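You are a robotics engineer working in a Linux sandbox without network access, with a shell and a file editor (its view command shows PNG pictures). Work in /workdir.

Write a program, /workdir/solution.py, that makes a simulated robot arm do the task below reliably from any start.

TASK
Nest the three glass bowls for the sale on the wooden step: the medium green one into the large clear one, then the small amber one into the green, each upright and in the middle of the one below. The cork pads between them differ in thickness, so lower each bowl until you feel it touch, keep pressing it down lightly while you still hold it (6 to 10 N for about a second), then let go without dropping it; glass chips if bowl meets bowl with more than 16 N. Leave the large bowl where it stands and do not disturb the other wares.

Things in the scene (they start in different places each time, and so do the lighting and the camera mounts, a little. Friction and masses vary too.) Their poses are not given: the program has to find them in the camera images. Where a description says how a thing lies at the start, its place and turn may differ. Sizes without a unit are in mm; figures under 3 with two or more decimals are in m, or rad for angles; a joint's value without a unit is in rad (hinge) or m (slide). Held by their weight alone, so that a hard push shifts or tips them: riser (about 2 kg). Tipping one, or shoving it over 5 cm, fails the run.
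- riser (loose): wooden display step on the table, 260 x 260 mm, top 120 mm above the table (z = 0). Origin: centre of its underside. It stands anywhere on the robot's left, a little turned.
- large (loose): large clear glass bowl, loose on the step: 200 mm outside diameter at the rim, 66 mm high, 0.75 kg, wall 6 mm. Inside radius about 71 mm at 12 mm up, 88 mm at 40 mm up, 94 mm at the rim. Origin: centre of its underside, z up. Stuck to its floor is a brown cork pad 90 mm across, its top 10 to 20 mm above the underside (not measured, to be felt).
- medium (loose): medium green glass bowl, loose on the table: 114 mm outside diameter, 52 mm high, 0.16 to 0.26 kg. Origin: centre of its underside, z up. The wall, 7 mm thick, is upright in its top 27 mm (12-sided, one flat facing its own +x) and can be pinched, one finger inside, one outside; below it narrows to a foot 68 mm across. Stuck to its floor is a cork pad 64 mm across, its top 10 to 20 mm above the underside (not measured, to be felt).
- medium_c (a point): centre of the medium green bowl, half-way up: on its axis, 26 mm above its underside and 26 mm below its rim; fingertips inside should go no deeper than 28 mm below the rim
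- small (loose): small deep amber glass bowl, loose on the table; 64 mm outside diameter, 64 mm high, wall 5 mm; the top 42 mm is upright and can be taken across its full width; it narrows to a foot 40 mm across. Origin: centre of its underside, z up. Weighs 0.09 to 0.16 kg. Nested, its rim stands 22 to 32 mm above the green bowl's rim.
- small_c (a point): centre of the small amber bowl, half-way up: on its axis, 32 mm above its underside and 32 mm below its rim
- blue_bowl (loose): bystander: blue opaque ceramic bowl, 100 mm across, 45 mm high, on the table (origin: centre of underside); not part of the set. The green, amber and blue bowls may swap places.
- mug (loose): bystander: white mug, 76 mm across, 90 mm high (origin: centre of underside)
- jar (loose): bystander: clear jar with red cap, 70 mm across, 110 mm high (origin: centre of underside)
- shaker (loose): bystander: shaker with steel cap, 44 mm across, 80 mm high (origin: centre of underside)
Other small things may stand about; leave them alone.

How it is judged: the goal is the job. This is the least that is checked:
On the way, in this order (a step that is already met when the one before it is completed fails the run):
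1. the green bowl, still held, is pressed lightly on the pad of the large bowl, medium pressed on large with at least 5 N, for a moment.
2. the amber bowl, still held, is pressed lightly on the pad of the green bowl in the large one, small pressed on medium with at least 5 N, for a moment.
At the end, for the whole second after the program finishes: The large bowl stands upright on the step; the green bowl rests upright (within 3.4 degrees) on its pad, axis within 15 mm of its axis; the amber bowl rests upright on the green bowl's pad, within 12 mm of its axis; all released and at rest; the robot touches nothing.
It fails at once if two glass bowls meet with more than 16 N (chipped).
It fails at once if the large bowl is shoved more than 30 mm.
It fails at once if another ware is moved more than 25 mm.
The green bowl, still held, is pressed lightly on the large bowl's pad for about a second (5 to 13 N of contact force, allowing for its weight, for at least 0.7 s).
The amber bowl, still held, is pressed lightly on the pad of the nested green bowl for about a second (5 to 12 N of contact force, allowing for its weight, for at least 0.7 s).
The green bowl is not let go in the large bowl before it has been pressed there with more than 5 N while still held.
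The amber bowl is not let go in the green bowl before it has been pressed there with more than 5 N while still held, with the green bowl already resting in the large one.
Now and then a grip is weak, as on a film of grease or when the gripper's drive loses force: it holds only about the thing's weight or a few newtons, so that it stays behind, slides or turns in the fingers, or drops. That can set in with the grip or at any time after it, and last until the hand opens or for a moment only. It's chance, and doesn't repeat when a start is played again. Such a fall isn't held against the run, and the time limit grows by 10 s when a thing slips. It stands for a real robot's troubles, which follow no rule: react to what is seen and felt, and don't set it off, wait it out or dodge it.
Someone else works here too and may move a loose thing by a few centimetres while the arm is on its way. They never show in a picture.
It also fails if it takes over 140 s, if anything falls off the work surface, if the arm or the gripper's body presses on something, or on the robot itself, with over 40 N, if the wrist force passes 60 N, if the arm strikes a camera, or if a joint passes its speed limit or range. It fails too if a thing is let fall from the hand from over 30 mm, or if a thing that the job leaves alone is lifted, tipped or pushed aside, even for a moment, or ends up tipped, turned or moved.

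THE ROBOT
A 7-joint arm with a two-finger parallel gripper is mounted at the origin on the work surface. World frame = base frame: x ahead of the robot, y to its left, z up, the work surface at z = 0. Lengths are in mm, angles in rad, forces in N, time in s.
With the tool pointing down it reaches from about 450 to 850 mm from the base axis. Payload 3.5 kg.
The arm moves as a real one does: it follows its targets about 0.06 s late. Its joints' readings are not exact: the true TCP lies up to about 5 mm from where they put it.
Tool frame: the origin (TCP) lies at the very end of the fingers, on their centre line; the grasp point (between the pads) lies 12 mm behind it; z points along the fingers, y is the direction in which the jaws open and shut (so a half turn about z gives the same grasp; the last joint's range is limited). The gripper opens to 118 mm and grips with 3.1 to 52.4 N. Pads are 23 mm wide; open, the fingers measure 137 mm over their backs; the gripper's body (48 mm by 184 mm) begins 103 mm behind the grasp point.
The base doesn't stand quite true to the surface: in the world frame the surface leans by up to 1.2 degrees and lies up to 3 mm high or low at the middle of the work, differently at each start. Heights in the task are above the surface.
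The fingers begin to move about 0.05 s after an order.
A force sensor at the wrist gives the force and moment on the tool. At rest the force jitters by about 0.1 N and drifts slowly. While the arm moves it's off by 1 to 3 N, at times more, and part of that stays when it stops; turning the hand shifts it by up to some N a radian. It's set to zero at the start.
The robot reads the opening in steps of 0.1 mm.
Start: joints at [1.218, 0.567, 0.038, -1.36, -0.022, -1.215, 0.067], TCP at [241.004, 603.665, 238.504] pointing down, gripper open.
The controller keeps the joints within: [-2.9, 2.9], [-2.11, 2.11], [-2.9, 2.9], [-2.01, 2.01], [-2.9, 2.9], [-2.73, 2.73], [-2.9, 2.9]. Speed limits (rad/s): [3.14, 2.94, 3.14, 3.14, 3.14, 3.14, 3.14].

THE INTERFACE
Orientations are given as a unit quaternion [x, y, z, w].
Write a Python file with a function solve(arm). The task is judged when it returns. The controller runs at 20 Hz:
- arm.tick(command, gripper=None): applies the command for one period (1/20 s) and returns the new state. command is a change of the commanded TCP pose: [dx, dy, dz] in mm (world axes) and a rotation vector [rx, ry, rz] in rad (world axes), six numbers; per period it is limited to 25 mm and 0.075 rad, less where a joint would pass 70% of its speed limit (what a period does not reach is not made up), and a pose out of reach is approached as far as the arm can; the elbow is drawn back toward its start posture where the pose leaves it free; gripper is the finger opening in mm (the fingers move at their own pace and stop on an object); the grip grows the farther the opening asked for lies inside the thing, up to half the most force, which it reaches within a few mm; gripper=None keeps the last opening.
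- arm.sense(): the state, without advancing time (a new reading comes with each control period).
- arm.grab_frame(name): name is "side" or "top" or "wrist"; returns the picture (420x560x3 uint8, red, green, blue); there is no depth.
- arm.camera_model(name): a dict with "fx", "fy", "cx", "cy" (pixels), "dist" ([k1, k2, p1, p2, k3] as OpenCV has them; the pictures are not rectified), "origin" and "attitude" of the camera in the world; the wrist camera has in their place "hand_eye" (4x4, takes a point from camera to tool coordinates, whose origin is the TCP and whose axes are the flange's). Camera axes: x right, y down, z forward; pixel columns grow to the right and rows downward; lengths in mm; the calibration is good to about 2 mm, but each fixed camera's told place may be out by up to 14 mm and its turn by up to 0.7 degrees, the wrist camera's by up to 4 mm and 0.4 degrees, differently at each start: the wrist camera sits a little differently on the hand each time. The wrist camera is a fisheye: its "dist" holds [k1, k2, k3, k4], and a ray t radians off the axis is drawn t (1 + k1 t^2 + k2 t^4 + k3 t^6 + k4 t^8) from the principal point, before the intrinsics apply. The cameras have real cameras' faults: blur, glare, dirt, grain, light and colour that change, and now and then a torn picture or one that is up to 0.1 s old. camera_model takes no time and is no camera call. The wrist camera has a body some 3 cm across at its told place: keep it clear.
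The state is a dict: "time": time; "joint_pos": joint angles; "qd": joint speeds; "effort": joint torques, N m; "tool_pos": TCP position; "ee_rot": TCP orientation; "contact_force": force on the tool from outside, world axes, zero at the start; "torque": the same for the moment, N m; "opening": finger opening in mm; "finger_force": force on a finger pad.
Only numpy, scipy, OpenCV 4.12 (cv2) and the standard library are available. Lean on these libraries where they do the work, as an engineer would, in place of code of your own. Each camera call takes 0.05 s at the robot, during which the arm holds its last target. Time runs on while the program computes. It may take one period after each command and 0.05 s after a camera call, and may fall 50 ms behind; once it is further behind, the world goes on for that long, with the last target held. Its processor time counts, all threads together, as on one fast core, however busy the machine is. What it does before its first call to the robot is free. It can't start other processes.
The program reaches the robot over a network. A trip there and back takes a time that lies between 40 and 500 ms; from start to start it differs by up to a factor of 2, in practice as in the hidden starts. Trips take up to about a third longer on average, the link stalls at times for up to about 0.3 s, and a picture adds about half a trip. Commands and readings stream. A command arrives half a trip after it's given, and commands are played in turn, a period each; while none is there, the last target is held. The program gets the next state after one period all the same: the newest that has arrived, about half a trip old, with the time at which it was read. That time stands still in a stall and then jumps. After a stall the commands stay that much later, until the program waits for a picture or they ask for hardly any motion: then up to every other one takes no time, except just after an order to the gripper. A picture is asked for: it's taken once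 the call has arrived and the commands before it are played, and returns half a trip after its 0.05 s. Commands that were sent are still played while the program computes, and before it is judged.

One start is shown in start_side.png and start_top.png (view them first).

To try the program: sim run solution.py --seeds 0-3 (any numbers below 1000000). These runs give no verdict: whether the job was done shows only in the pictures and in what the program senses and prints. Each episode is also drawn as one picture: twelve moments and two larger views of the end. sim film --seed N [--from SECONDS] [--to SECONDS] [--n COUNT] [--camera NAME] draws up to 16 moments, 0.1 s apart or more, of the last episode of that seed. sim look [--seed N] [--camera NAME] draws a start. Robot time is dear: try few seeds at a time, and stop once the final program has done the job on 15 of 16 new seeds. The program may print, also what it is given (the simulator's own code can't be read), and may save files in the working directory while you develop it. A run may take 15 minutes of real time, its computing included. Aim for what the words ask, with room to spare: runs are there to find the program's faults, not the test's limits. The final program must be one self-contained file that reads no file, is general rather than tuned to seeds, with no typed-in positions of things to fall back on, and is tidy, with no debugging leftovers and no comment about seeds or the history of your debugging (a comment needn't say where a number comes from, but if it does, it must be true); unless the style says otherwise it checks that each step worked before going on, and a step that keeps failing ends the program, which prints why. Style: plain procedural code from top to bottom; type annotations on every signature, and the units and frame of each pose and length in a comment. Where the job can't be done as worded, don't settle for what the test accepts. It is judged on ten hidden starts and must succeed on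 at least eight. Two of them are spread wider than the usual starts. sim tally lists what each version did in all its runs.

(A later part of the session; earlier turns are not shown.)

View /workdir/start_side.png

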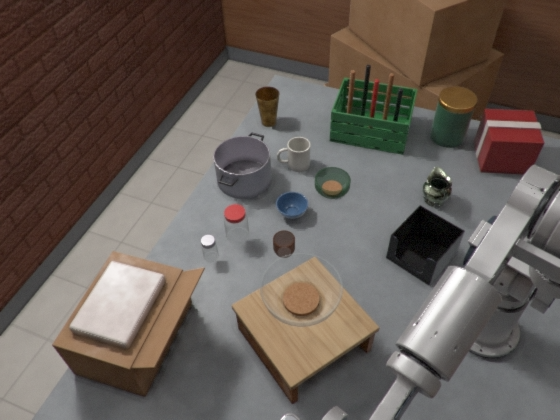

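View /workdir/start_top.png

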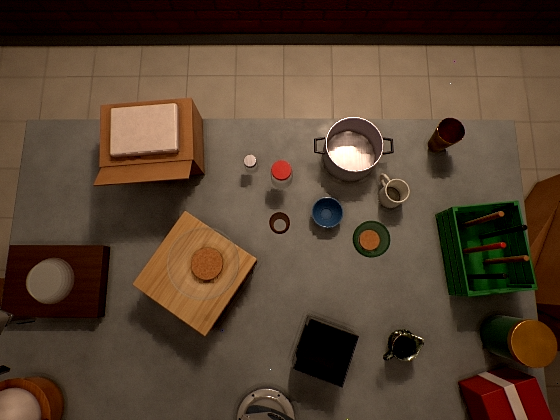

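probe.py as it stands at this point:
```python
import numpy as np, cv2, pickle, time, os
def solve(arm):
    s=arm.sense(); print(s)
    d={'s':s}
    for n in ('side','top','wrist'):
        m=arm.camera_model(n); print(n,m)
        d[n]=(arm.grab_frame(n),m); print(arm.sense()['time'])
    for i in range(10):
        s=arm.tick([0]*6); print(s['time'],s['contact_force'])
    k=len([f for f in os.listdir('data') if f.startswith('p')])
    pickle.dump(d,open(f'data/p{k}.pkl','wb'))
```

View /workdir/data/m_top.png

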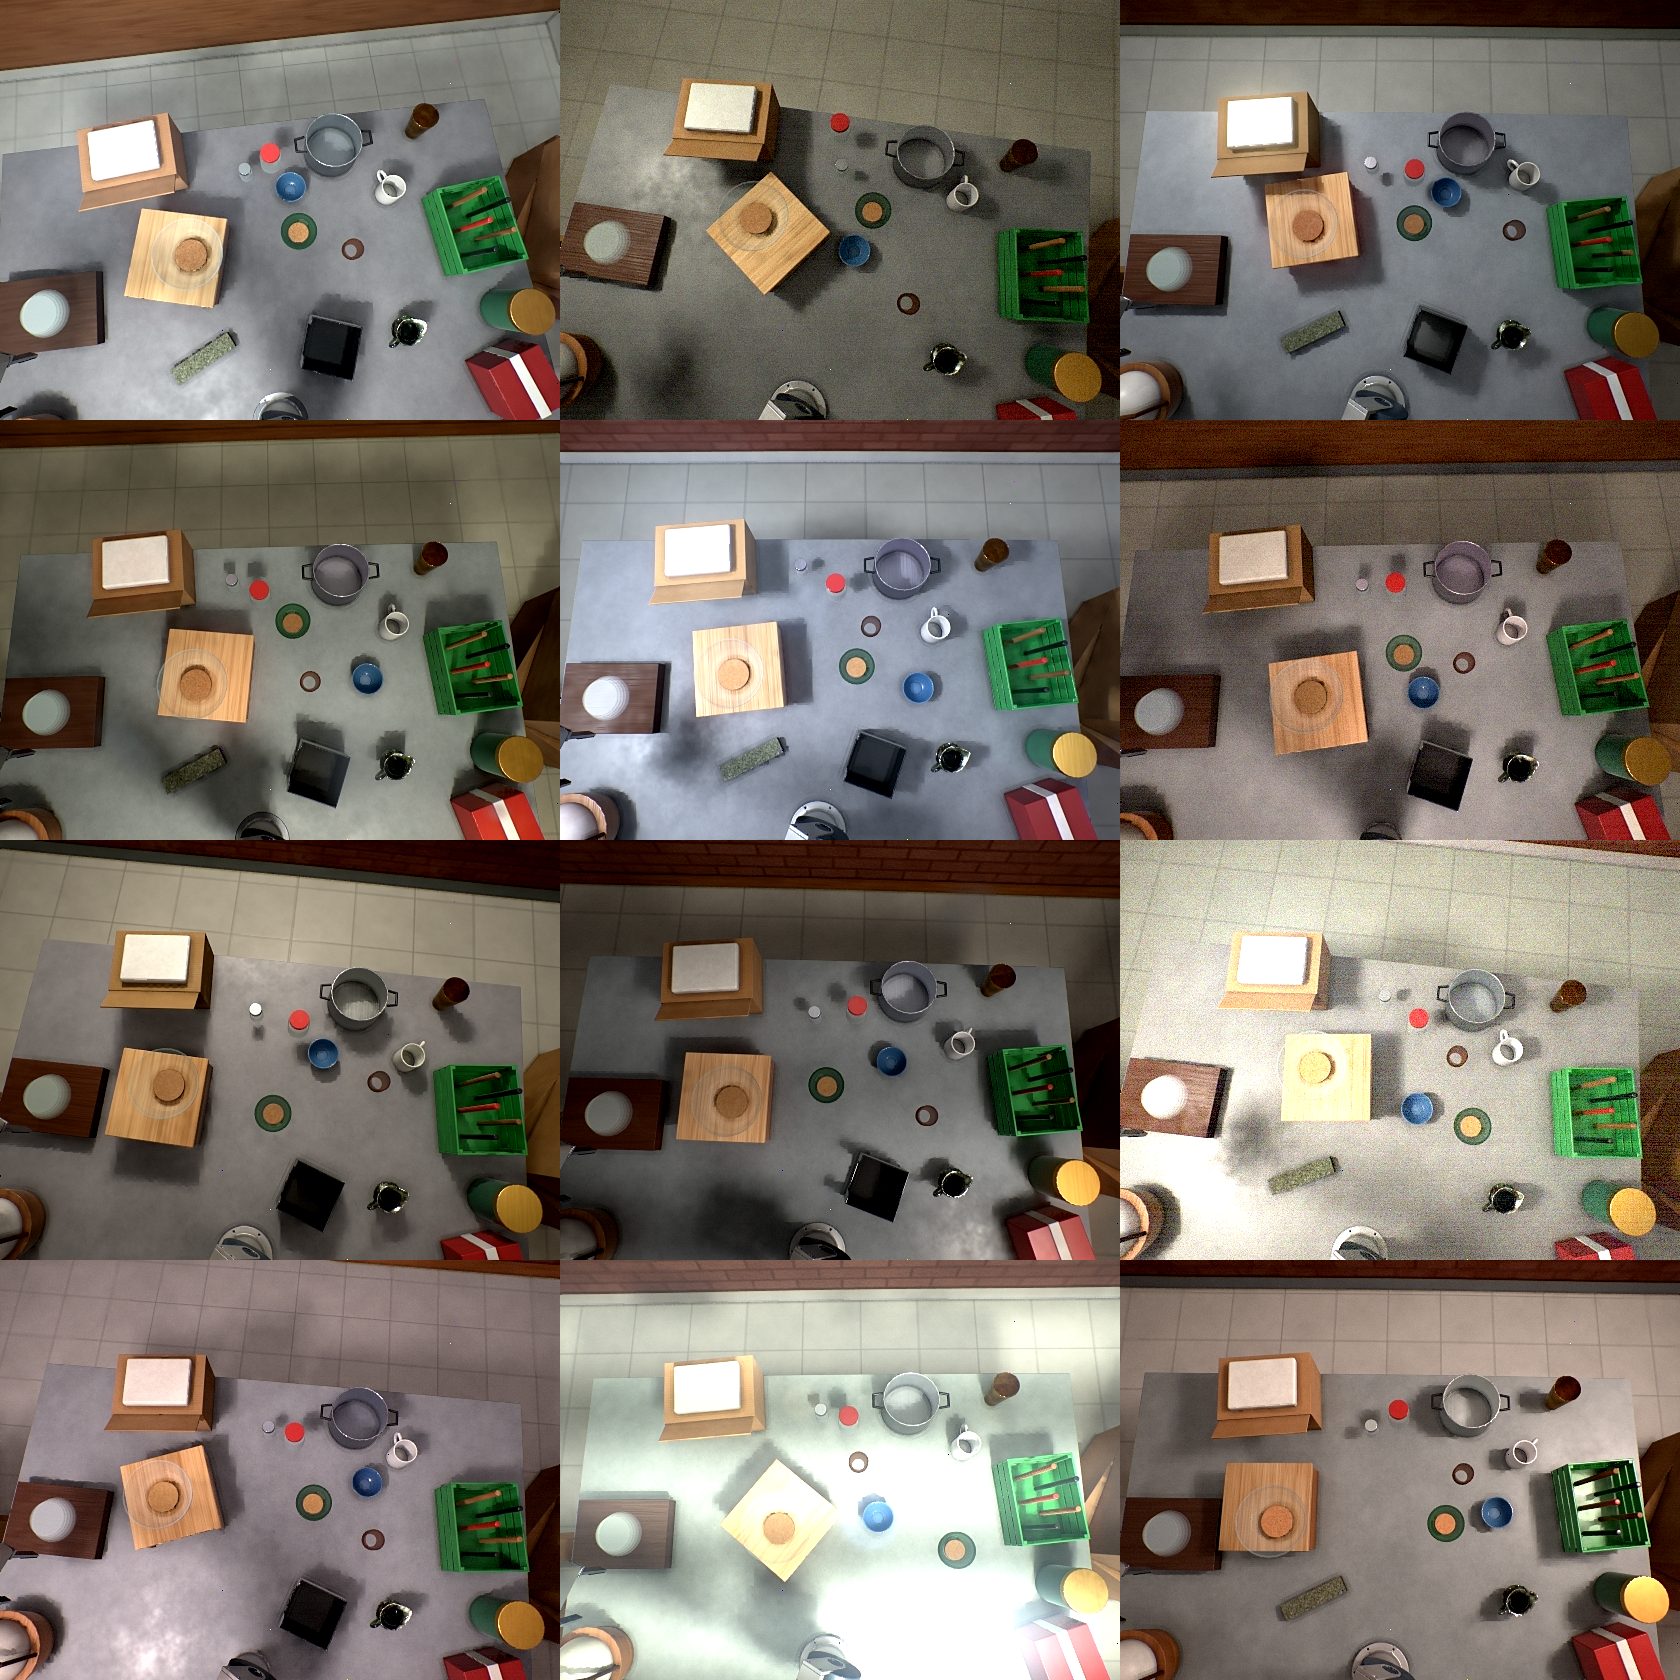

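```bash
cd /workdir; for s in $(seq 13 36); do sim look --seed $s --camera top; done | tail -1; cat > v0.py <<'E'
import numpy as np, cv2
from scipy.spatial.transform import Rotation as Rot
def fixed_view(img,m):
    return dict(img=img,K=np.array([[m['fx'],0,m['cx']],[0,m['fy'],m['cy']],[0,0,1]]),dist=np.array(m['dist'],float),R=Rot.from_quat(m['attitude']).as_matrix(),o=np.array(m['origin']),fish=False)
def wrist_view(img,m,s):
    R=Rot.from_quat(s['ee_rot']).as_matrix(); H=np.array(m['hand_eye'])
    return dict(img=img,K=np.array([[m['fx'],0,m['cx']],[0,m['fy'],m['cy']],[0,0,1]]),dist=np.array(m['dist'],float),R=R@H[:3,:3],o=s['tool_pos']+R@H[:3,3],fish=True)
def plan(v,c,half,res):
    # picture of the level plane through c; column = x, row = y
    nx,ny=int(half[0]/res),int(half[1]/res)
    A=np.array([[res,0,c[0]-nx*res-v['o'][0]],[0,res,c[1]-ny*res-v['o'][1]],[0,0,c[2]-v['o'][2]]])
    Hm=np.linalg.inv(v['R'].T@A)
    f=cv2.fisheye.initUndistortRectifyMap if v['fish'] else cv2.initUndistortRectifyMap
    mx,my=f(v['K'],v['dist'],np.eye(3),Hm,(2*nx+1,2*ny+1),cv2.CV_32FC1) if False else f(v['K'],v['dist'],Hm,np.eye(3),(2*nx+1,2*ny+1),cv2.CV_32FC1)
    return cv2.remap(v['img'],mx,my,cv2.INTER_LINEAR,borderMode=cv2.BORDER_REPLICATE)
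def ring(ch,r0,r1,res,n=1):
    k=int(r1/res)+1; y,x=np.mgrid[-k:k+1,-k:k+1]*res; r=np.hypot(x,y); sec=np.floor((np.arctan2(y,x)%(2*np.pi))/(2*np.pi)*n)
    out=[]
    for i in range(n):
        K=((r>=r0)&(r<=r1)&(sec==i)).astype(np.float32); out.append(cv2.filter2D(ch,-1,K/K.sum()))
    return np.array(out)
def chans(p):
    L=np.log(p.astype(np.float32)+20); R,G,B=L[...,0],L[...,1],L[...,2]
    return R-G,R-B,(R+G+B)/3
def low(a): return np.sort(a,0)[1]
def sc_green(p,res):
    red,warm,lum=chans(p); 
    rg=ring(red,39,53,res,8)
    return np.minimum(low(ring(red,61,72,res,8)-rg),low(ring(red,0,25,res)-rg)/2)
def sc_amber(p,res):
    red,warm,lum=chans(p); G=np.log(p[...,1].astype(np.float32)+20)
    a=low(ring(red,21,31,res,8)-ring(red,37,46,res,8))
    rg=ring(lum,21,31,res,8)
    b=low(ring(lum,37,46,res,8)-rg)
    c=(ring(lum,0,13,res)[0]-rg.mean(0)); d=ring(red,21,31,res)[0]-ring(red,0,13,res)[0]
    return np.minimum(np.minimum(a,b/2),np.minimum(c,d*2+.03))
def sc_pad(p,res):
    red,warm,lum=chans(p); f=warm-lum
    wood=ring(warm,50,90,res,8).min(0)-np.median(warm)
    return np.minimum(low(ring(f,33,43,res,8)-ring(f,49,62,res,8)),wood)
def peaks(s,c,half,res,n=2):
    s=s.copy(); ny,nx=s.shape[0]//2,s.shape[1]//2
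    Y,X=np.mgrid[-ny:ny+1,-nx:nx+1]*res; X=X+c[0];Y=Y+c[1]; r=np.hypot(X,Y); s[(r<330)|(r>900)]=-9
    o=[]
    for i in range(n):
        j=np.unravel_index(s.argmax(),s.shape); o.append((round(X[j]),round(Y[j]),round(float(s[j]),2))); s[np.hypot(X-X[j],Y-Y[j])<50]=-9
    return o
if __name__=='__main__':
    import pickle,time
    d=pickle.load(open('data/p0.pkl','rb')); T=[]
    for i in list(range(3,39,3))+list(range(39,63)):
        v=fixed_view(cv2.imread(f'pics/look_{i}.png')[...,::-1].copy(),d['top'][1]); t=time.time()
        out=[];vis=None
        for f,z,col in((sc_green,35,(0,255,0)),(sc_amber,40,(255,0,0)),(sc_pad,135,(0,0,255))):
            c=(550,50,z); p=plan(v,c,(400,700),3.); pk=peaks(f(p,3.),c,None,3.); out.append(pk)
            if vis is None: vis=p.copy()
            k=(1234-35)/(1234-z); x=387+(pk[0][0]-387)*k; y=-88+(pk[0][1]+88)*k
            cv2.circle(vis,(int((x-550)/3+133),int((y-50)/3+233)),22,col,1)
        print(i,out,round(time.time()-t,2)); T.append(vis[::-1,::-1].transpose(1,0,2)[:,:,::-1])
    cv2.imwrite('data/m.png',np.vstack([np.hstack(T[i:i+4]) for i in range(0,36,4)]))
E
python3 v0.py
```

View /workdir/data/m.png

```text
picture: /workdir/pics/look_62.png
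3 [[(559, -121, 0.31), (580, -643, 0.03)], [(502, -292, 0.23), (151, -631, 0.01)], [(472, 185, 0.21), (157, -646, 0.1)]] 0.46
6 [[(628, -166, 0.13), (523, -646, 0.04)], [(337, -274, 0.36), (841, 176, 0.05)], [(574, 179, 0.16), (736, 188, 0.12)]] 0.45
9 [[(589, -106, 0.16), (601, -649, 0.07)], [(568, -424, 0.2), (511, 41, 0.03)], [(553, 203, 0.43), (688, 275, 0.3)]] 0.45
12 [[(658, -100, 0.32), (493, -643, 0.07)], [(463, -157, 0.24), (370, 560, 0.01)], [(445, 176, 0.28), (700, 320, 0.08)]] 0.46
15 [[(511, -115, 0.18), (580, -601, 0.03)], [(640, -160, 0.13), (307, 710, 0.01)], [(472, 239, 0.19), (442, 701, 0.06)]] 0.46
18 [[(553, -76, 0.14), (571, -607, 0.05)], [(523, -265, 0.27), (712, 545, 0.03)], [(409, 188, 0.25), (739, 254, 0.11)]] 0.47
21 [[(427, -43, 0.21), (517, -628, 0.04)], [(529, -376, 0.19), (823, -214, 0.01)], [(400, 512, 0.15), (454, 494, 0.09)]] 0.44
24 [[(514, -22, 0.26), (562, -619, 0.06)], [(421, -334, 0.23), (406, -646, 0.04)], [(454, 248, 0.33), (151, -646, 0.19)]] 0.45
27 [[(388, -289, 0.15), (514, -649, 0.06)], [(607, -244, 0.22), (799, 197, 0.02)], [(412, 746, 0.06), (535, 161, 0.04)]] 0.45
30 [[(523, -169, 0.19), (520, -634, 0.05)], [(409, -355, 0.26), (775, 194, 0.03)], [(439, 722, 0.14), (523, 275, 0.09)]] 0.44
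33 [[(382, -427, 0.12), (616, -649, 0.03)], [(652, -121, 0.08), (421, 125, 0.01)], [(421, 110, 0.1), (379, 749, 0.05)]] 0.45
36 [[(460, -211, 0.22), (253, -472, 0.0)], [(616, -265, 0.22), (190, 272, 0.01)], [(400, 491, 0.26), (454, 494, 0.17)]] 0.45
39 [[(676, -214, 0.22), (511, -649, 0.04)], [(478, -451, 0.18), (520, 152, 0.01)], [(532, 122, 0.28), (358, 731, 0.06)]] 0.45
40 [[(517, -226, 0.16), (586, -646, 0.02)], [(355, -277, 0.18), (550, 311, 0.01)], [(514, 263, 0.2), (340, 725, 0.06)]] 0.45
41 [[(454, -142, 0.16), (439, -649, 0.03)], [(337, -292, 0.17), (406, 749, 0.02)], [(403, 323, 0.27), (316, 488, 0.08)]] 0.45
42 [[(463, -163, 0.25), (535, -643, 0.02)], [(646, -178, 0.28), (502, 530, 0.03)], [(502, 230, 0.19), (481, 500, 0.09)]] 0.45
43 [[(367, -229, 0.21), (565, -643, 0.08)], [(508, -136, 0.23), (322, 749, 0.04)], [(532, 134, 0.25), (415, 746, 0.05)]] 0.45
44 [[(397, -268, 0.14), (595, -601, 0.02)], [(421, -400, 0.19), (766, 293, 0.02)], [(331, 251, 0.08), (445, 137, 0.06)]] 0.44
45 [[(361, -253, 0.22), (595, -646, 0.02)], [(532, -193, 0.22), (460, 614, 0.01)], [(487, 164, 0.17), (739, 248, 0.1)]] 0.44
46 [[(493, -421, 0.2), (607, -625, 0.05)], [(535, -226, 0.21), (694, 521, 0.02)], [(538, 98, 0.27), (640, 227, 0.17)]] 0.44
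47 [[(415, -442, 0.24), (586, -592, 0.04)], [(649, -112, 0.25), (319, 719, 0.01)], [(481, 152, 0.12), (385, 53, 0.04)]] 0.44
48 [[(517, -475, 0.15), (451, -637, 0.04)], [(403, -217, 0.25), (745, 230, 0.03)], [(559, 185, 0.29), (682, 266, 0.19)]] 0.46
49 [[(406, -286, 0.22), (391, -646, 0.08)], [(580, -94, 0.27), (499, -646, 0.05)], [(718, 287, 0.15), (151, 647, 0.09)]] 0.45
50 [[(580, -136, 0.3), (463, -646, 0.04)], [(442, -175, 0.31), (217, 740, 0.01)], [(352, 248, 0.36), (271, 698, 0.15)]] 0.45
51 [[(586, -256, 0.18), (532, -646, 0.09)], [(580, -376, 0.12), (784, 422, 0.02)], [(487, 80, 0.39), (346, 482, 0.11)]] 0.45
52 [[(403, -442, 0.11), (502, -637, 0.03)], [(544, -208, 0.25), (313, 704, 0.01)], [(475, 158, 0.22), (400, 698, 0.08)]] 0.45
53 [[(499, -475, 0.25), (505, -649, 0.07)], [(559, -154, 0.26), (853, -190, 0.02)], [(688, 281, 0.19), (688, 230, 0.12)]] 0.46
54 [[(538, -163, 0.16), (577, -616, 0.05)], [(574, -31, 0.28), (589, -619, 0.04)], [(433, 215, 0.2), (349, 500, 0.15)]] 0.45
55 [[(481, -217, 0.15), (415, -649, 0.03)], [(547, -343, 0.24), (559, -646, 0.04)], [(745, 212, 0.09), (313, 716, 0.06)]] 0.44
56 [[(583, -142, 0.13), (616, -637, 0.05)], [(508, -316, 0.2), (448, 743, 0.01)], [(487, 155, 0.15), (340, 503, 0.09)]] 0.45
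57 [[(397, -166, 0.21), (430, -646, 0.13)], [(571, -277, 0.21), (457, 572, 0.02)], [(433, 497, 0.23), (490, 746, 0.12)]] 0.45
58 [[(565, -106, 0.17), (601, -634, 0.04)], [(367, -274, 0.23), (217, -451, 0.02)], [(490, 188, 0.25), (352, 701, 0.07)]] 0.45
59 [[(523, -79, 0.23), (448, -649, 0.01)], [(595, -361, 0.28), (787, 224, 0.03)], [(409, 185, 0.18), (364, 212, 0.07)]] 0.45
60 [[(421, -157, 0.18), (325, -649, 0.04)], [(325, -445, 0.25), (781, 170, 0.01)], [(499, 197, 0.3), (691, 278, 0.16)]] 0.46
61 [[(322, -403, 0.13), (553, -649, 0.04)], [(400, -100, 0.24), (313, 587, 0.03)], [(730, 458, 0.11), (391, 293, 0.11)]] 0.46
62 [[(430, -391, 0.18), (427, -628, 0.04)], [(577, -139, 0.19), (472, 560, 0.03)], [(502, 215, 0.3), (676, 269, 0.06)]] 0.45
```

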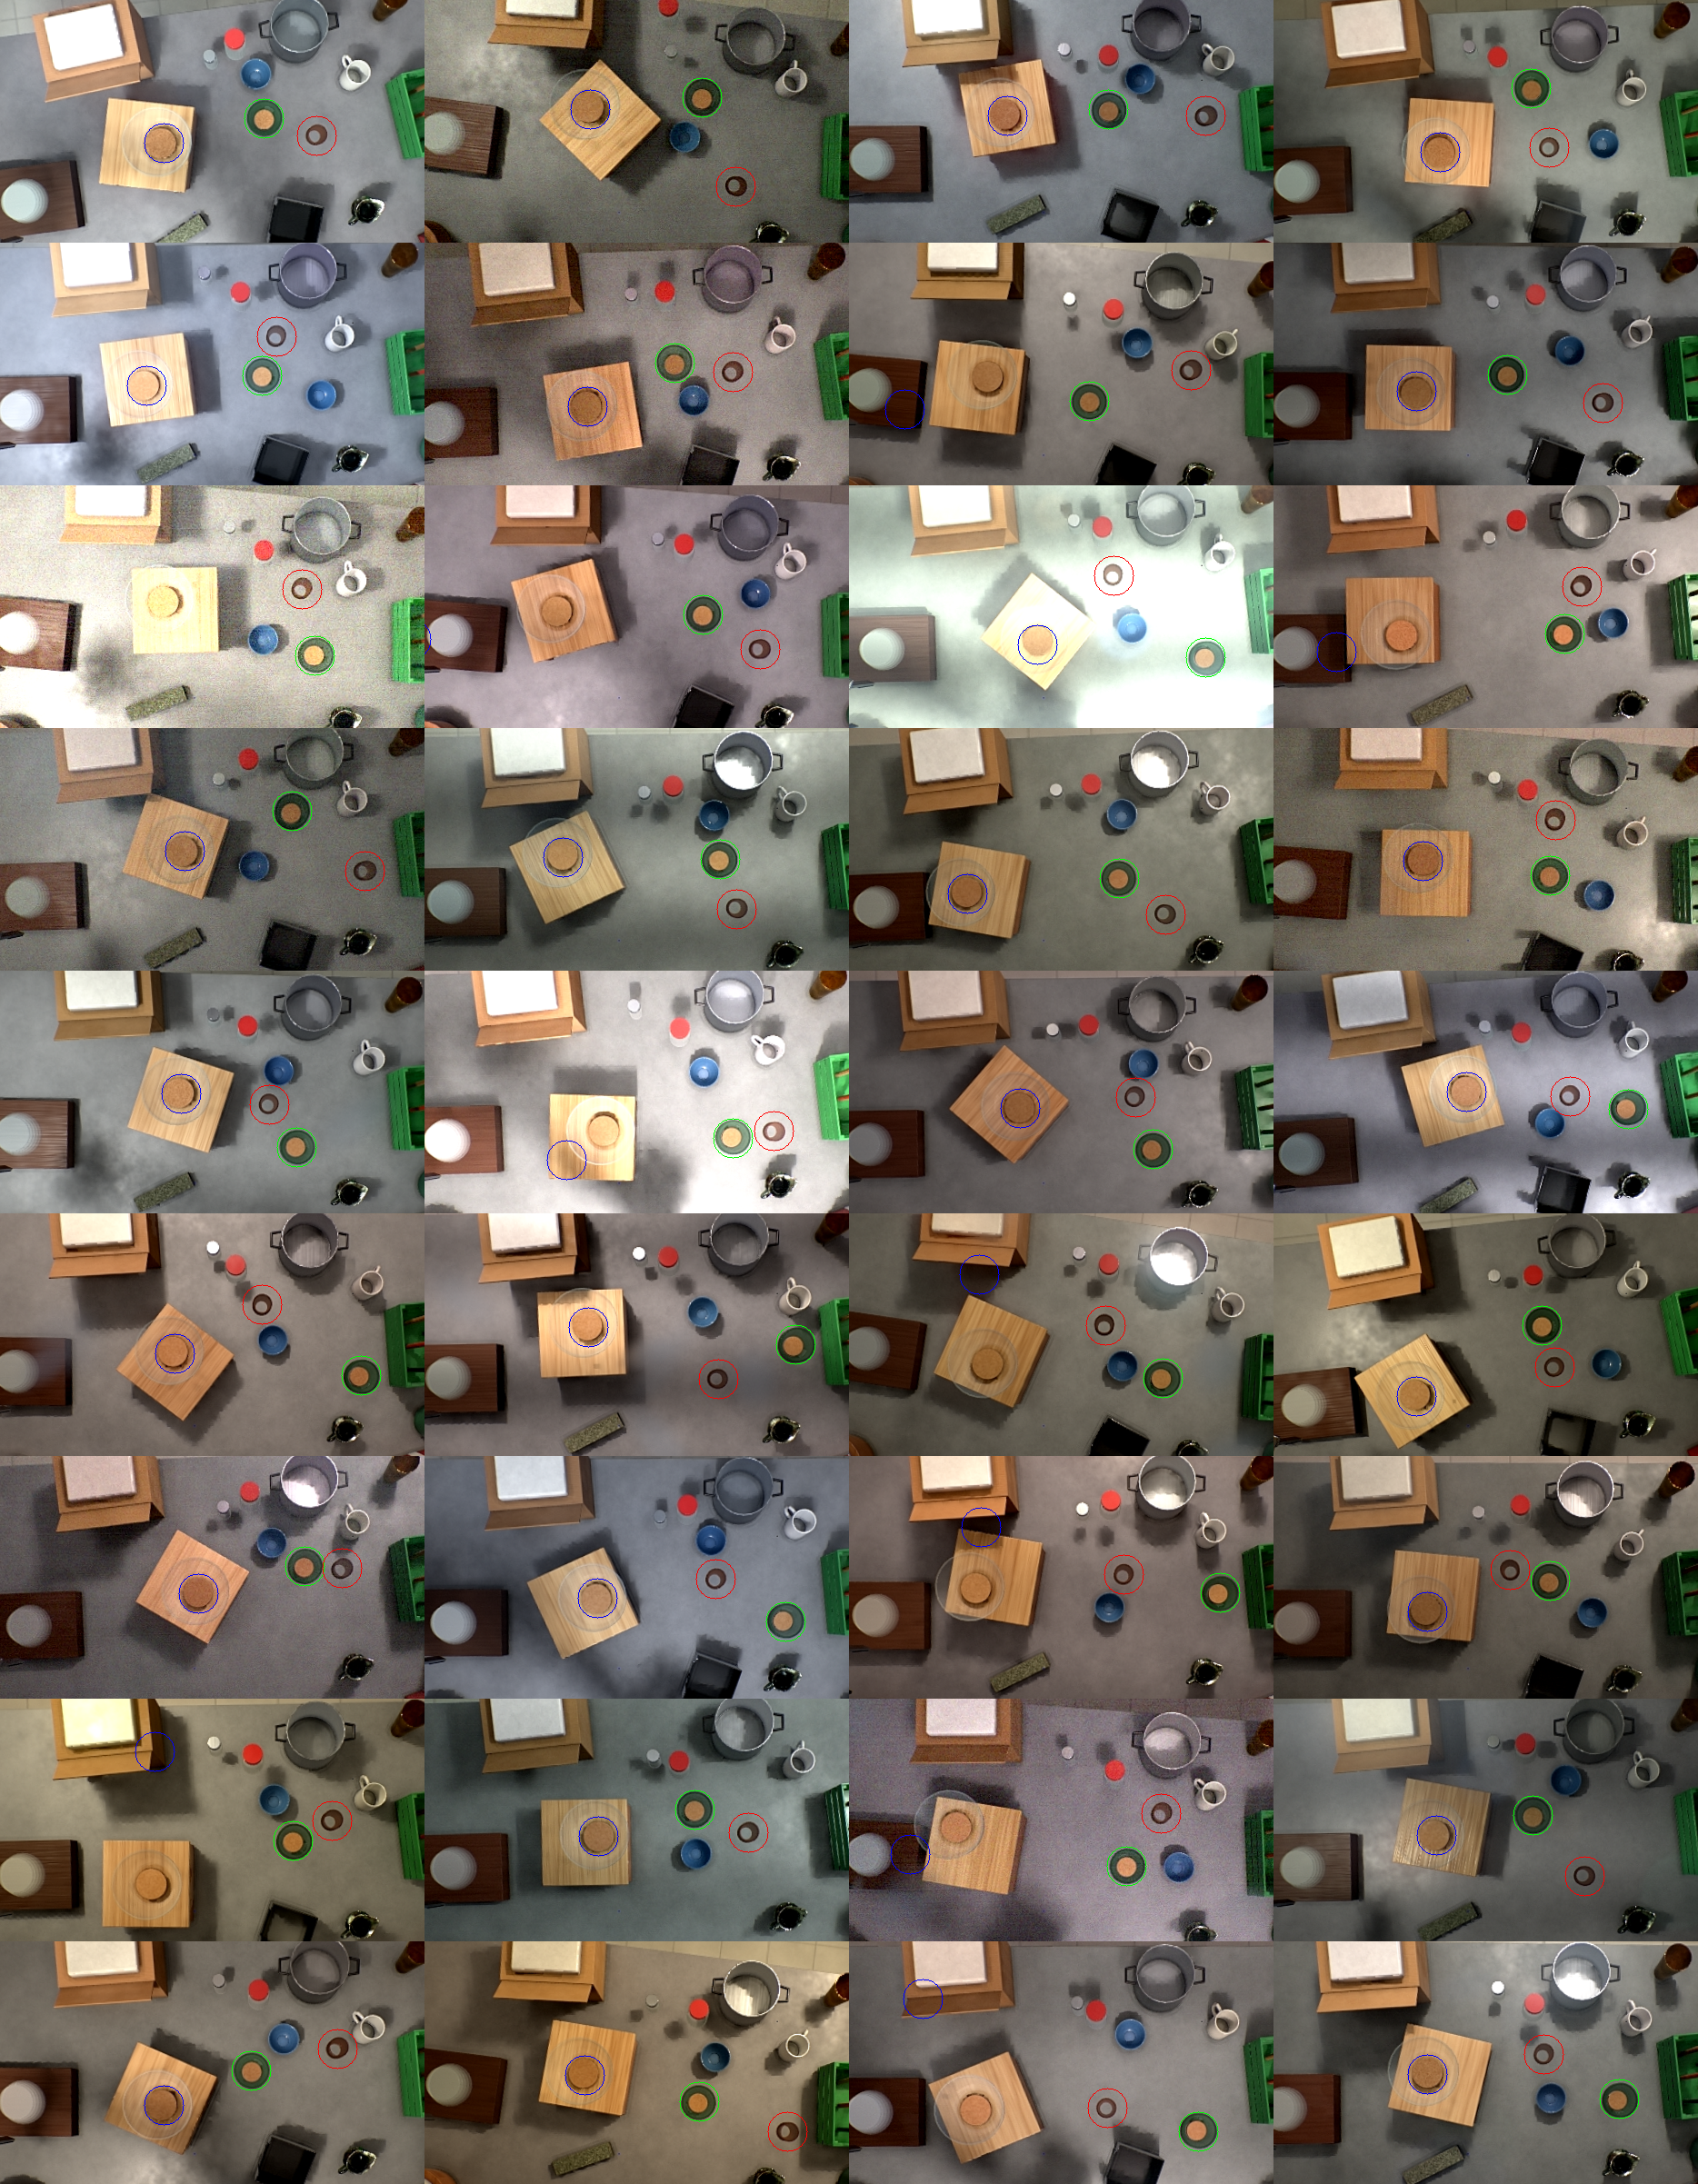

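```bash
cd /workdir; cat >> v0.py <<'E'
def find_riser(v):
    res=6.; c=(550,300,120); p=plan(v,c,(450,500),res).astype(np.float32)
    red,warm,lum=chans(p); w=p[...,0]-p[...,2]; w=w-np.median(w); w=np.clip(w/(0.6*np.percentile(w,95)),0,1)
    k=30; y,x=np.mgrid[-k:k+1,-k:k+1]*res; best=(-9,)
    for a in np.radians(np.arange(0,90,5)):
        d=np.maximum(abs(x*np.cos(a)+y*np.sin(a)),abs(y*np.cos(a)-x*np.sin(a)))
        i=(d<128).astype(np.float32); o=((d>134)&(d<160)).astype(np.float32)
        s=cv2.filter2D(w,-1,i/i.sum()-0.5*o/o.sum()); j=np.unravel_index(s.argmax(),s.shape)
        if s[j]>best[0]: best=(s[j],np.array([c[0]+(j[1]-s.shape[1]//2)*res,c[1]+(j[0]-s.shape[0]//2)*res]),a)
    return best
E
python3 - <<'E'
from v0 import *
import pickle
d=pickle.load(open('data/p0.pkl','rb'))
for i in list(range(3,39,3))+list(range(39,63)):
    v=fixed_view(cv2.imread(f'pics/look_{i}.png')[...,::-1].copy(),d['top'][1])
    b=find_riser(v); c=(*b[1],135); p=plan(v,c,(150,150),3.); red,warm,lum=chans(p); f=red-lum
    s=np.sort(ring(f,35,45,3.,8)-ring(f,49,62,3.,8),0)[:6].mean(0); s[:25]=s[-25:]=s[:,:25]=s[:,-25:]=-9
    print(i,round(b[0],2),b[1],peaks(s,c,None,3.))
E
sed '/^if __name__/,/imwrite/d' v0.py > probe.py; cat >> probe.py <<'E'
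import pickle,os
def down(yaw): return Rot.from_euler('z',yaw)*Rot.from_euler('x',np.pi)
def move(arm,p,yaw,g=None,v=300):
    for it in range(2):
        s=arm.sense(); d=np.array(p)-s['tool_pos']; r=(down(yaw)*Rot.from_quat(s['ee_rot']).inv()).as_rotvec()
        T=max(1.5*np.linalg.norm(d)/v,1.5*np.linalg.norm(r)/1.0,0.3 if it else 0.6); n=int(T*20)+1
        u=np.linspace(0,1,n+1); u=np.diff(3*u**2-2*u**3); t0=s['time']
        for k in u: s=arm.tick([*(d*k),*(r*k)],g)
        t1=s['time']
        for i in range(40):
            s=arm.tick([0]*6)
            if i>8 and np.abs(s['qd']).max()<0.012: break
        print('move',it,np.round(np.array(p)-s['tool_pos'],2),np.round((down(yaw)*Rot.from_quat(s['ee_rot']).inv()).as_rotvec(),3),round(t0,2),round(t1,2),round(s['time'],2),np.round(s['contact_force'],2),np.round(s['joint_pos'],2))
        if np.linalg.norm(np.array(p)-s['tool_pos'])<2: break
def solve(arm):
    D={}
    for n in('top','side'): D[n]=fixed_view(arm.grab_frame(n),arm.camera_model(n))
    v=D['top']; P={}
    for n,f,z in(('green',sc_green,35),('amber',sc_amber,40)):
        c=(550,-100,z); P[n]=np.array(peaks(f(plan(v,c,(350,550),3.),3.),c,None,3.)[0][:2],float)
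    P['riser']=find_riser(v)[1]; print(P); D['P']=P
    def snap(n):
        im=arm.grab_frame('wrist'); s=arm.tick([0]*6); D[n]=wrist_view(im,arm.camera_model('wrist'),s); D[n]['s']=s
    s=arm.sense(); move(arm,[*s['tool_pos'][:2],300],1.19)
    def over(n,z,back,g=None):
        a=np.arctan2(P[n][1],P[n][0]); move(arm,[*(P[n]-back*np.array([np.cos(a),np.sin(a)])),z],a,g); snap(f'{n}{z}')
    over('riser',280,30); over('riser',230,30)
    over('green',240,30); over('green',130,30); over('green',90,30,36);over('green',140,30,0)
    over('amber',140,30,118); over('amber',95,30,90)
    k=len([f for f in os.listdir('data') if f.startswith('q')])
    pickle.dump(D,open(f'data/q{k}.pkl','wb'))
E
sim run probe.py --seeds 2; sim run probe.py --seeds 9 | head -12;  python3 -c "
import pickle,cv2,numpy as np
im=[]
for k in (0,1):
    D=pickle.load(open(f'data/q{k}.pkl','rb')); im+=[D[n]['img'][...,::-1] for n in D if n not in('P','top','side','green240','green140')]
cv2.imwrite('data/m.png',np.vstack([np.hstack(im[i:i+3]) for i in range(0,12,3)]))"
```

View /workdir/data/m.png

```text
3 0.93 [466. 240.] [(475, 186, 0.27), (409, 297, 0.04)]
6 0.95 [544. 150.] [(571, 171, 0.31), (538, 114, 0.01)]
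9 0.84 [574. 204.] [(553, 204, 0.46), (577, 249, 0.04)]
12 0.93 [472. 150.] [(454, 180, 0.33), (406, 153, 0.03)]
15 0.94 [490. 240.] [(475, 240, 0.18), (421, 267, 0.03)]
18 0.97 [394. 174.] [(418, 192, 0.25), (361, 201, 0.03)]
21 0.95 [466. 294.] [(484, 258, 0.26), (502, 312, 0.03)]
24 0.94 [466. 276.] [(454, 255, 0.3), (496, 225, 0.02)]
27 0.69 [526. 150.] [(553, 171, 0.18), (565, 111, 0.04)]
30 0.98 [526. 264.] [(526, 270, 0.15), (499, 327, 0.04)]
33 0.57 [460. 108.] [(436, 111, 0.33), (391, 87, 0.04)]
36 0.9 [496. 324.] [(442, 309, 0.15), (448, 258, 0.03)]
39 0.97 [550. 150.] [(529, 117, 0.32), (550, 165, 0.04)]
40 0.96 [484. 252.] [(508, 264, 0.21), (493, 312, 0.0)]
41 0.95 [412. 294.] [(397, 327, 0.26), (457, 339, 0.02)]
42 0.95 [466. 222.] [(502, 240, 0.29), (508, 189, 0.05)]
43 0.96 [514. 138.] [(535, 129, 0.32), (523, 201, 0.03)]
44 0.84 [400. 180.] [(436, 135, 0.26), (328, 231, 0.1)]
45 0.96 [496. 198.] [(490, 177, 0.16), (466, 132, 0.03)]
46 0.96 [526. 144.] [(541, 99, 0.27), (451, 219, 0.02)]
47 0.97 [454. 156.] [(475, 150, 0.2), (379, 231, 0.05)]
48 0.97 [544. 210.] [(556, 183, 0.36), (547, 237, -0.0)]
49 0.92 [490. 258.] [(433, 267, 0.24), (493, 240, 0.03)]
50 0.97 [364. 264.] [(352, 243, 0.39), (409, 234, 0.03)]
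51 0.98 [508. 102.] [(487, 84, 0.38), (544, 93, 0.02)]
52 0.97 [460. 204.] [(475, 159, 0.26), (430, 132, 0.03)]
53 0.98 [538. 246.] [(487, 297, 0.18), (493, 231, 0.02)]
54 0.97 [484. 198.] [(427, 225, 0.28), (484, 216, 0.02)]
55 0.97 [346. 240.] [(331, 207, 0.28), (421, 216, 0.05)]
56 0.95 [472. 198.] [(481, 162, 0.25), (400, 240, 0.02)]
57 0.92 [460. 312.] [(523, 354, 0.14), (400, 279, 0.03)]
58 0.94 [514. 174.] [(487, 183, 0.3), (439, 204, 0.02)]
59 0.96 [430. 198.] [(406, 180, 0.22), (364, 213, 0.06)]
60 0.97 [526. 186.] [(499, 201, 0.31), (556, 186, 0.03)]
61 0.94 [400. 270.] [(403, 294, 0.16), (358, 270, 0.02)]
62 0.96 [502. 180.] [(493, 216, 0.33), (547, 234, 0.03)]
seed 2: ran (29.31 s, 0.26 s of it while the program computed)
  peaks (forces smoothed over 0.04 s; joint_speed as a share of its limit): {'wrist_N': 2.49, 'joint_speed': 0.21}; upsets: ['medium was moved 19 mm at 16.7 s']
  printed:
    {'green': array([ 637., -136.]), 'amber': array([ 364., -277.]), 'riser': array([508., 162.])}
    move 0 [ 0.12 -0.53 -0.51] [-0.001  0.    -0.   ] 1.45 2.1 2.72 [-0.02 -0.05 -0.06] [ 1.21  0.53  0.05 -1.26 -0.03 -1.35  0.07]
    move 0 [-0.25  0.36  0.49] [ 0.001 -0.001  0.   ] 2.72 5.33 7.32 [-0.68 -0.5  -0.02] [ 0.51  0.32 -0.19 -1.67  0.06 -1.16  0.  ]
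    move 0 [ 0.26 -0.13  0.12] [-0.    -0.001  0.   ] 8.1 8.88 10.46 [-0.4  -0.55 -0.09] [ 0.47  0.35 -0.13 -1.76  0.05 -1.04  0.01]
    move 0 [ 0.28  0.07 -0.  ] [-0.    -0.001  0.   ] 11.4 13.0 14.99 [-0.75 -0.42 -0.04] [-0.1   0.54 -0.09 -1.42  0.05 -1.19  0.01]
    move 0 [ 0.15  0.81 -0.75] [ 0.002  0.    -0.001] 15.85 16.52 17.18 [-1.03 -0.5  -0.28] [-0.12  0.63 -0.06 -1.56  0.04 -0.95  0.02]
    move 0 [0.44 0.16 0.26] [ 0.    -0.001 -0.   ] 18.06 18.72 19.24 [-0.91 -0.62  0.37] [-0.14  0.68 -0.03 -1.6   0.03 -0.87  0.03]
    move 0 [-0.37  0.07 -1.02] [0.    0.002 0.   ] 20.24 20.96 21.51 [-0.65 -0.43 -0.  ] [-0.14  0.62 -0.02 -1.56  0.02 -0.97  0.04]
    move 0 [0.21 0.1  0.01] [-0.001 -0.    -0.   ] 22.26 23.78 24.63 [-0.9  -0.55 -0.04] [-0.26  0.42 -0.4  -2.    0.23 -0.77 -0.16]
    move 0 [ 0.76 -0.06  1.08] [-0.    -0.003  0.   ] 25.49 26.07 26.73 [-1.36 -0.56  0.08] [-0.18  0.56 -0.55 -2.    0.44 -0.7  -0.36]
seed 2 drawn, picture: /workdir/pics/film_2_2.png
1 run
seed 9: ran (29.38 s, 0.27 s of it while the program computed)
  peaks (forces smoothed over 0.04 s; joint_speed as a share of its limit): {'wrist_N': 1.68, 'joint_speed': 0.19}; upsets: ['medium was moved 22 mm at 16.9 s']
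  printed:
    {'green': array([ 430., -292.]), 'amber': array([ 643., -226.]), 'riser': array([526., 162.])}
    move 0 [ 0.07 -0.58 -1.07] [-0.002  0.    -0.   ] 1.32 1.97 2.48 [-0.18  0.19 -0.31] [ 1.21  0.53  0.05 -1.26 -0.03 -1.35  0.07]
    move 0 [-0.18  0.37  0.32] [ 0.001 -0.001  0.   ] 2.48 5.12 7.13 [-0.74 -0.84 -0.32] [ 0.49  0.34 -0.17 -1.63  0.06 -1.18  0.  ]
    move 0 [-0.13 -0.    0.04] [-0.  0.  0.] 7.83 8.44 10.48 [-0.82 -0.9  -0.17] [ 0.44  0.37 -0.11 -1.72  0.04 -1.05  0.02]
    move 0 [ 0.16 -0.06 -0.  ] [-0.    -0.001  0.   ] 11.18 13.41 15.4 [-1.6  -0.81 -0.12] [-0.32  0.35 -0.28 -1.75  0.11 -1.06 -0.04]
    move 0 [ 0.58  0.39 -0.48] [ 0.001 -0.    -0.   ] 16.12 16.78 17.44 [-1.77 -0.98  0.1 ] [-0.37  0.48 -0.22 -1.89  0.14 -0.79 -0.07]
    move 0 [-0.2   0.14  0.77] [-0.    -0.001 -0.   ] 18.12 18.86 19.41 [-1.56 -0.81 -0.19] [-0.38  0.54 -0.21 -1.92  0.17 -0.7  -0.09]
    move 0 [-0.34 -0.34 -1.28] [ 0.     0.002 -0.   ] 20.11 20.73 21.29 [-1.86 -0.74 -0.52] [-0.36  0.46 -0.23 -1.88  0.14 -0.82 -0.07]
    move 0 [ 0.33 -0.11  0.63] [-0.    -0.002 -0.   ] 22.0 23.1 25.09 [-1.51 -0.99 -0.04] [-0.28  0.67 -0.02 -1.46  0.02 -1.01  0.04]
```

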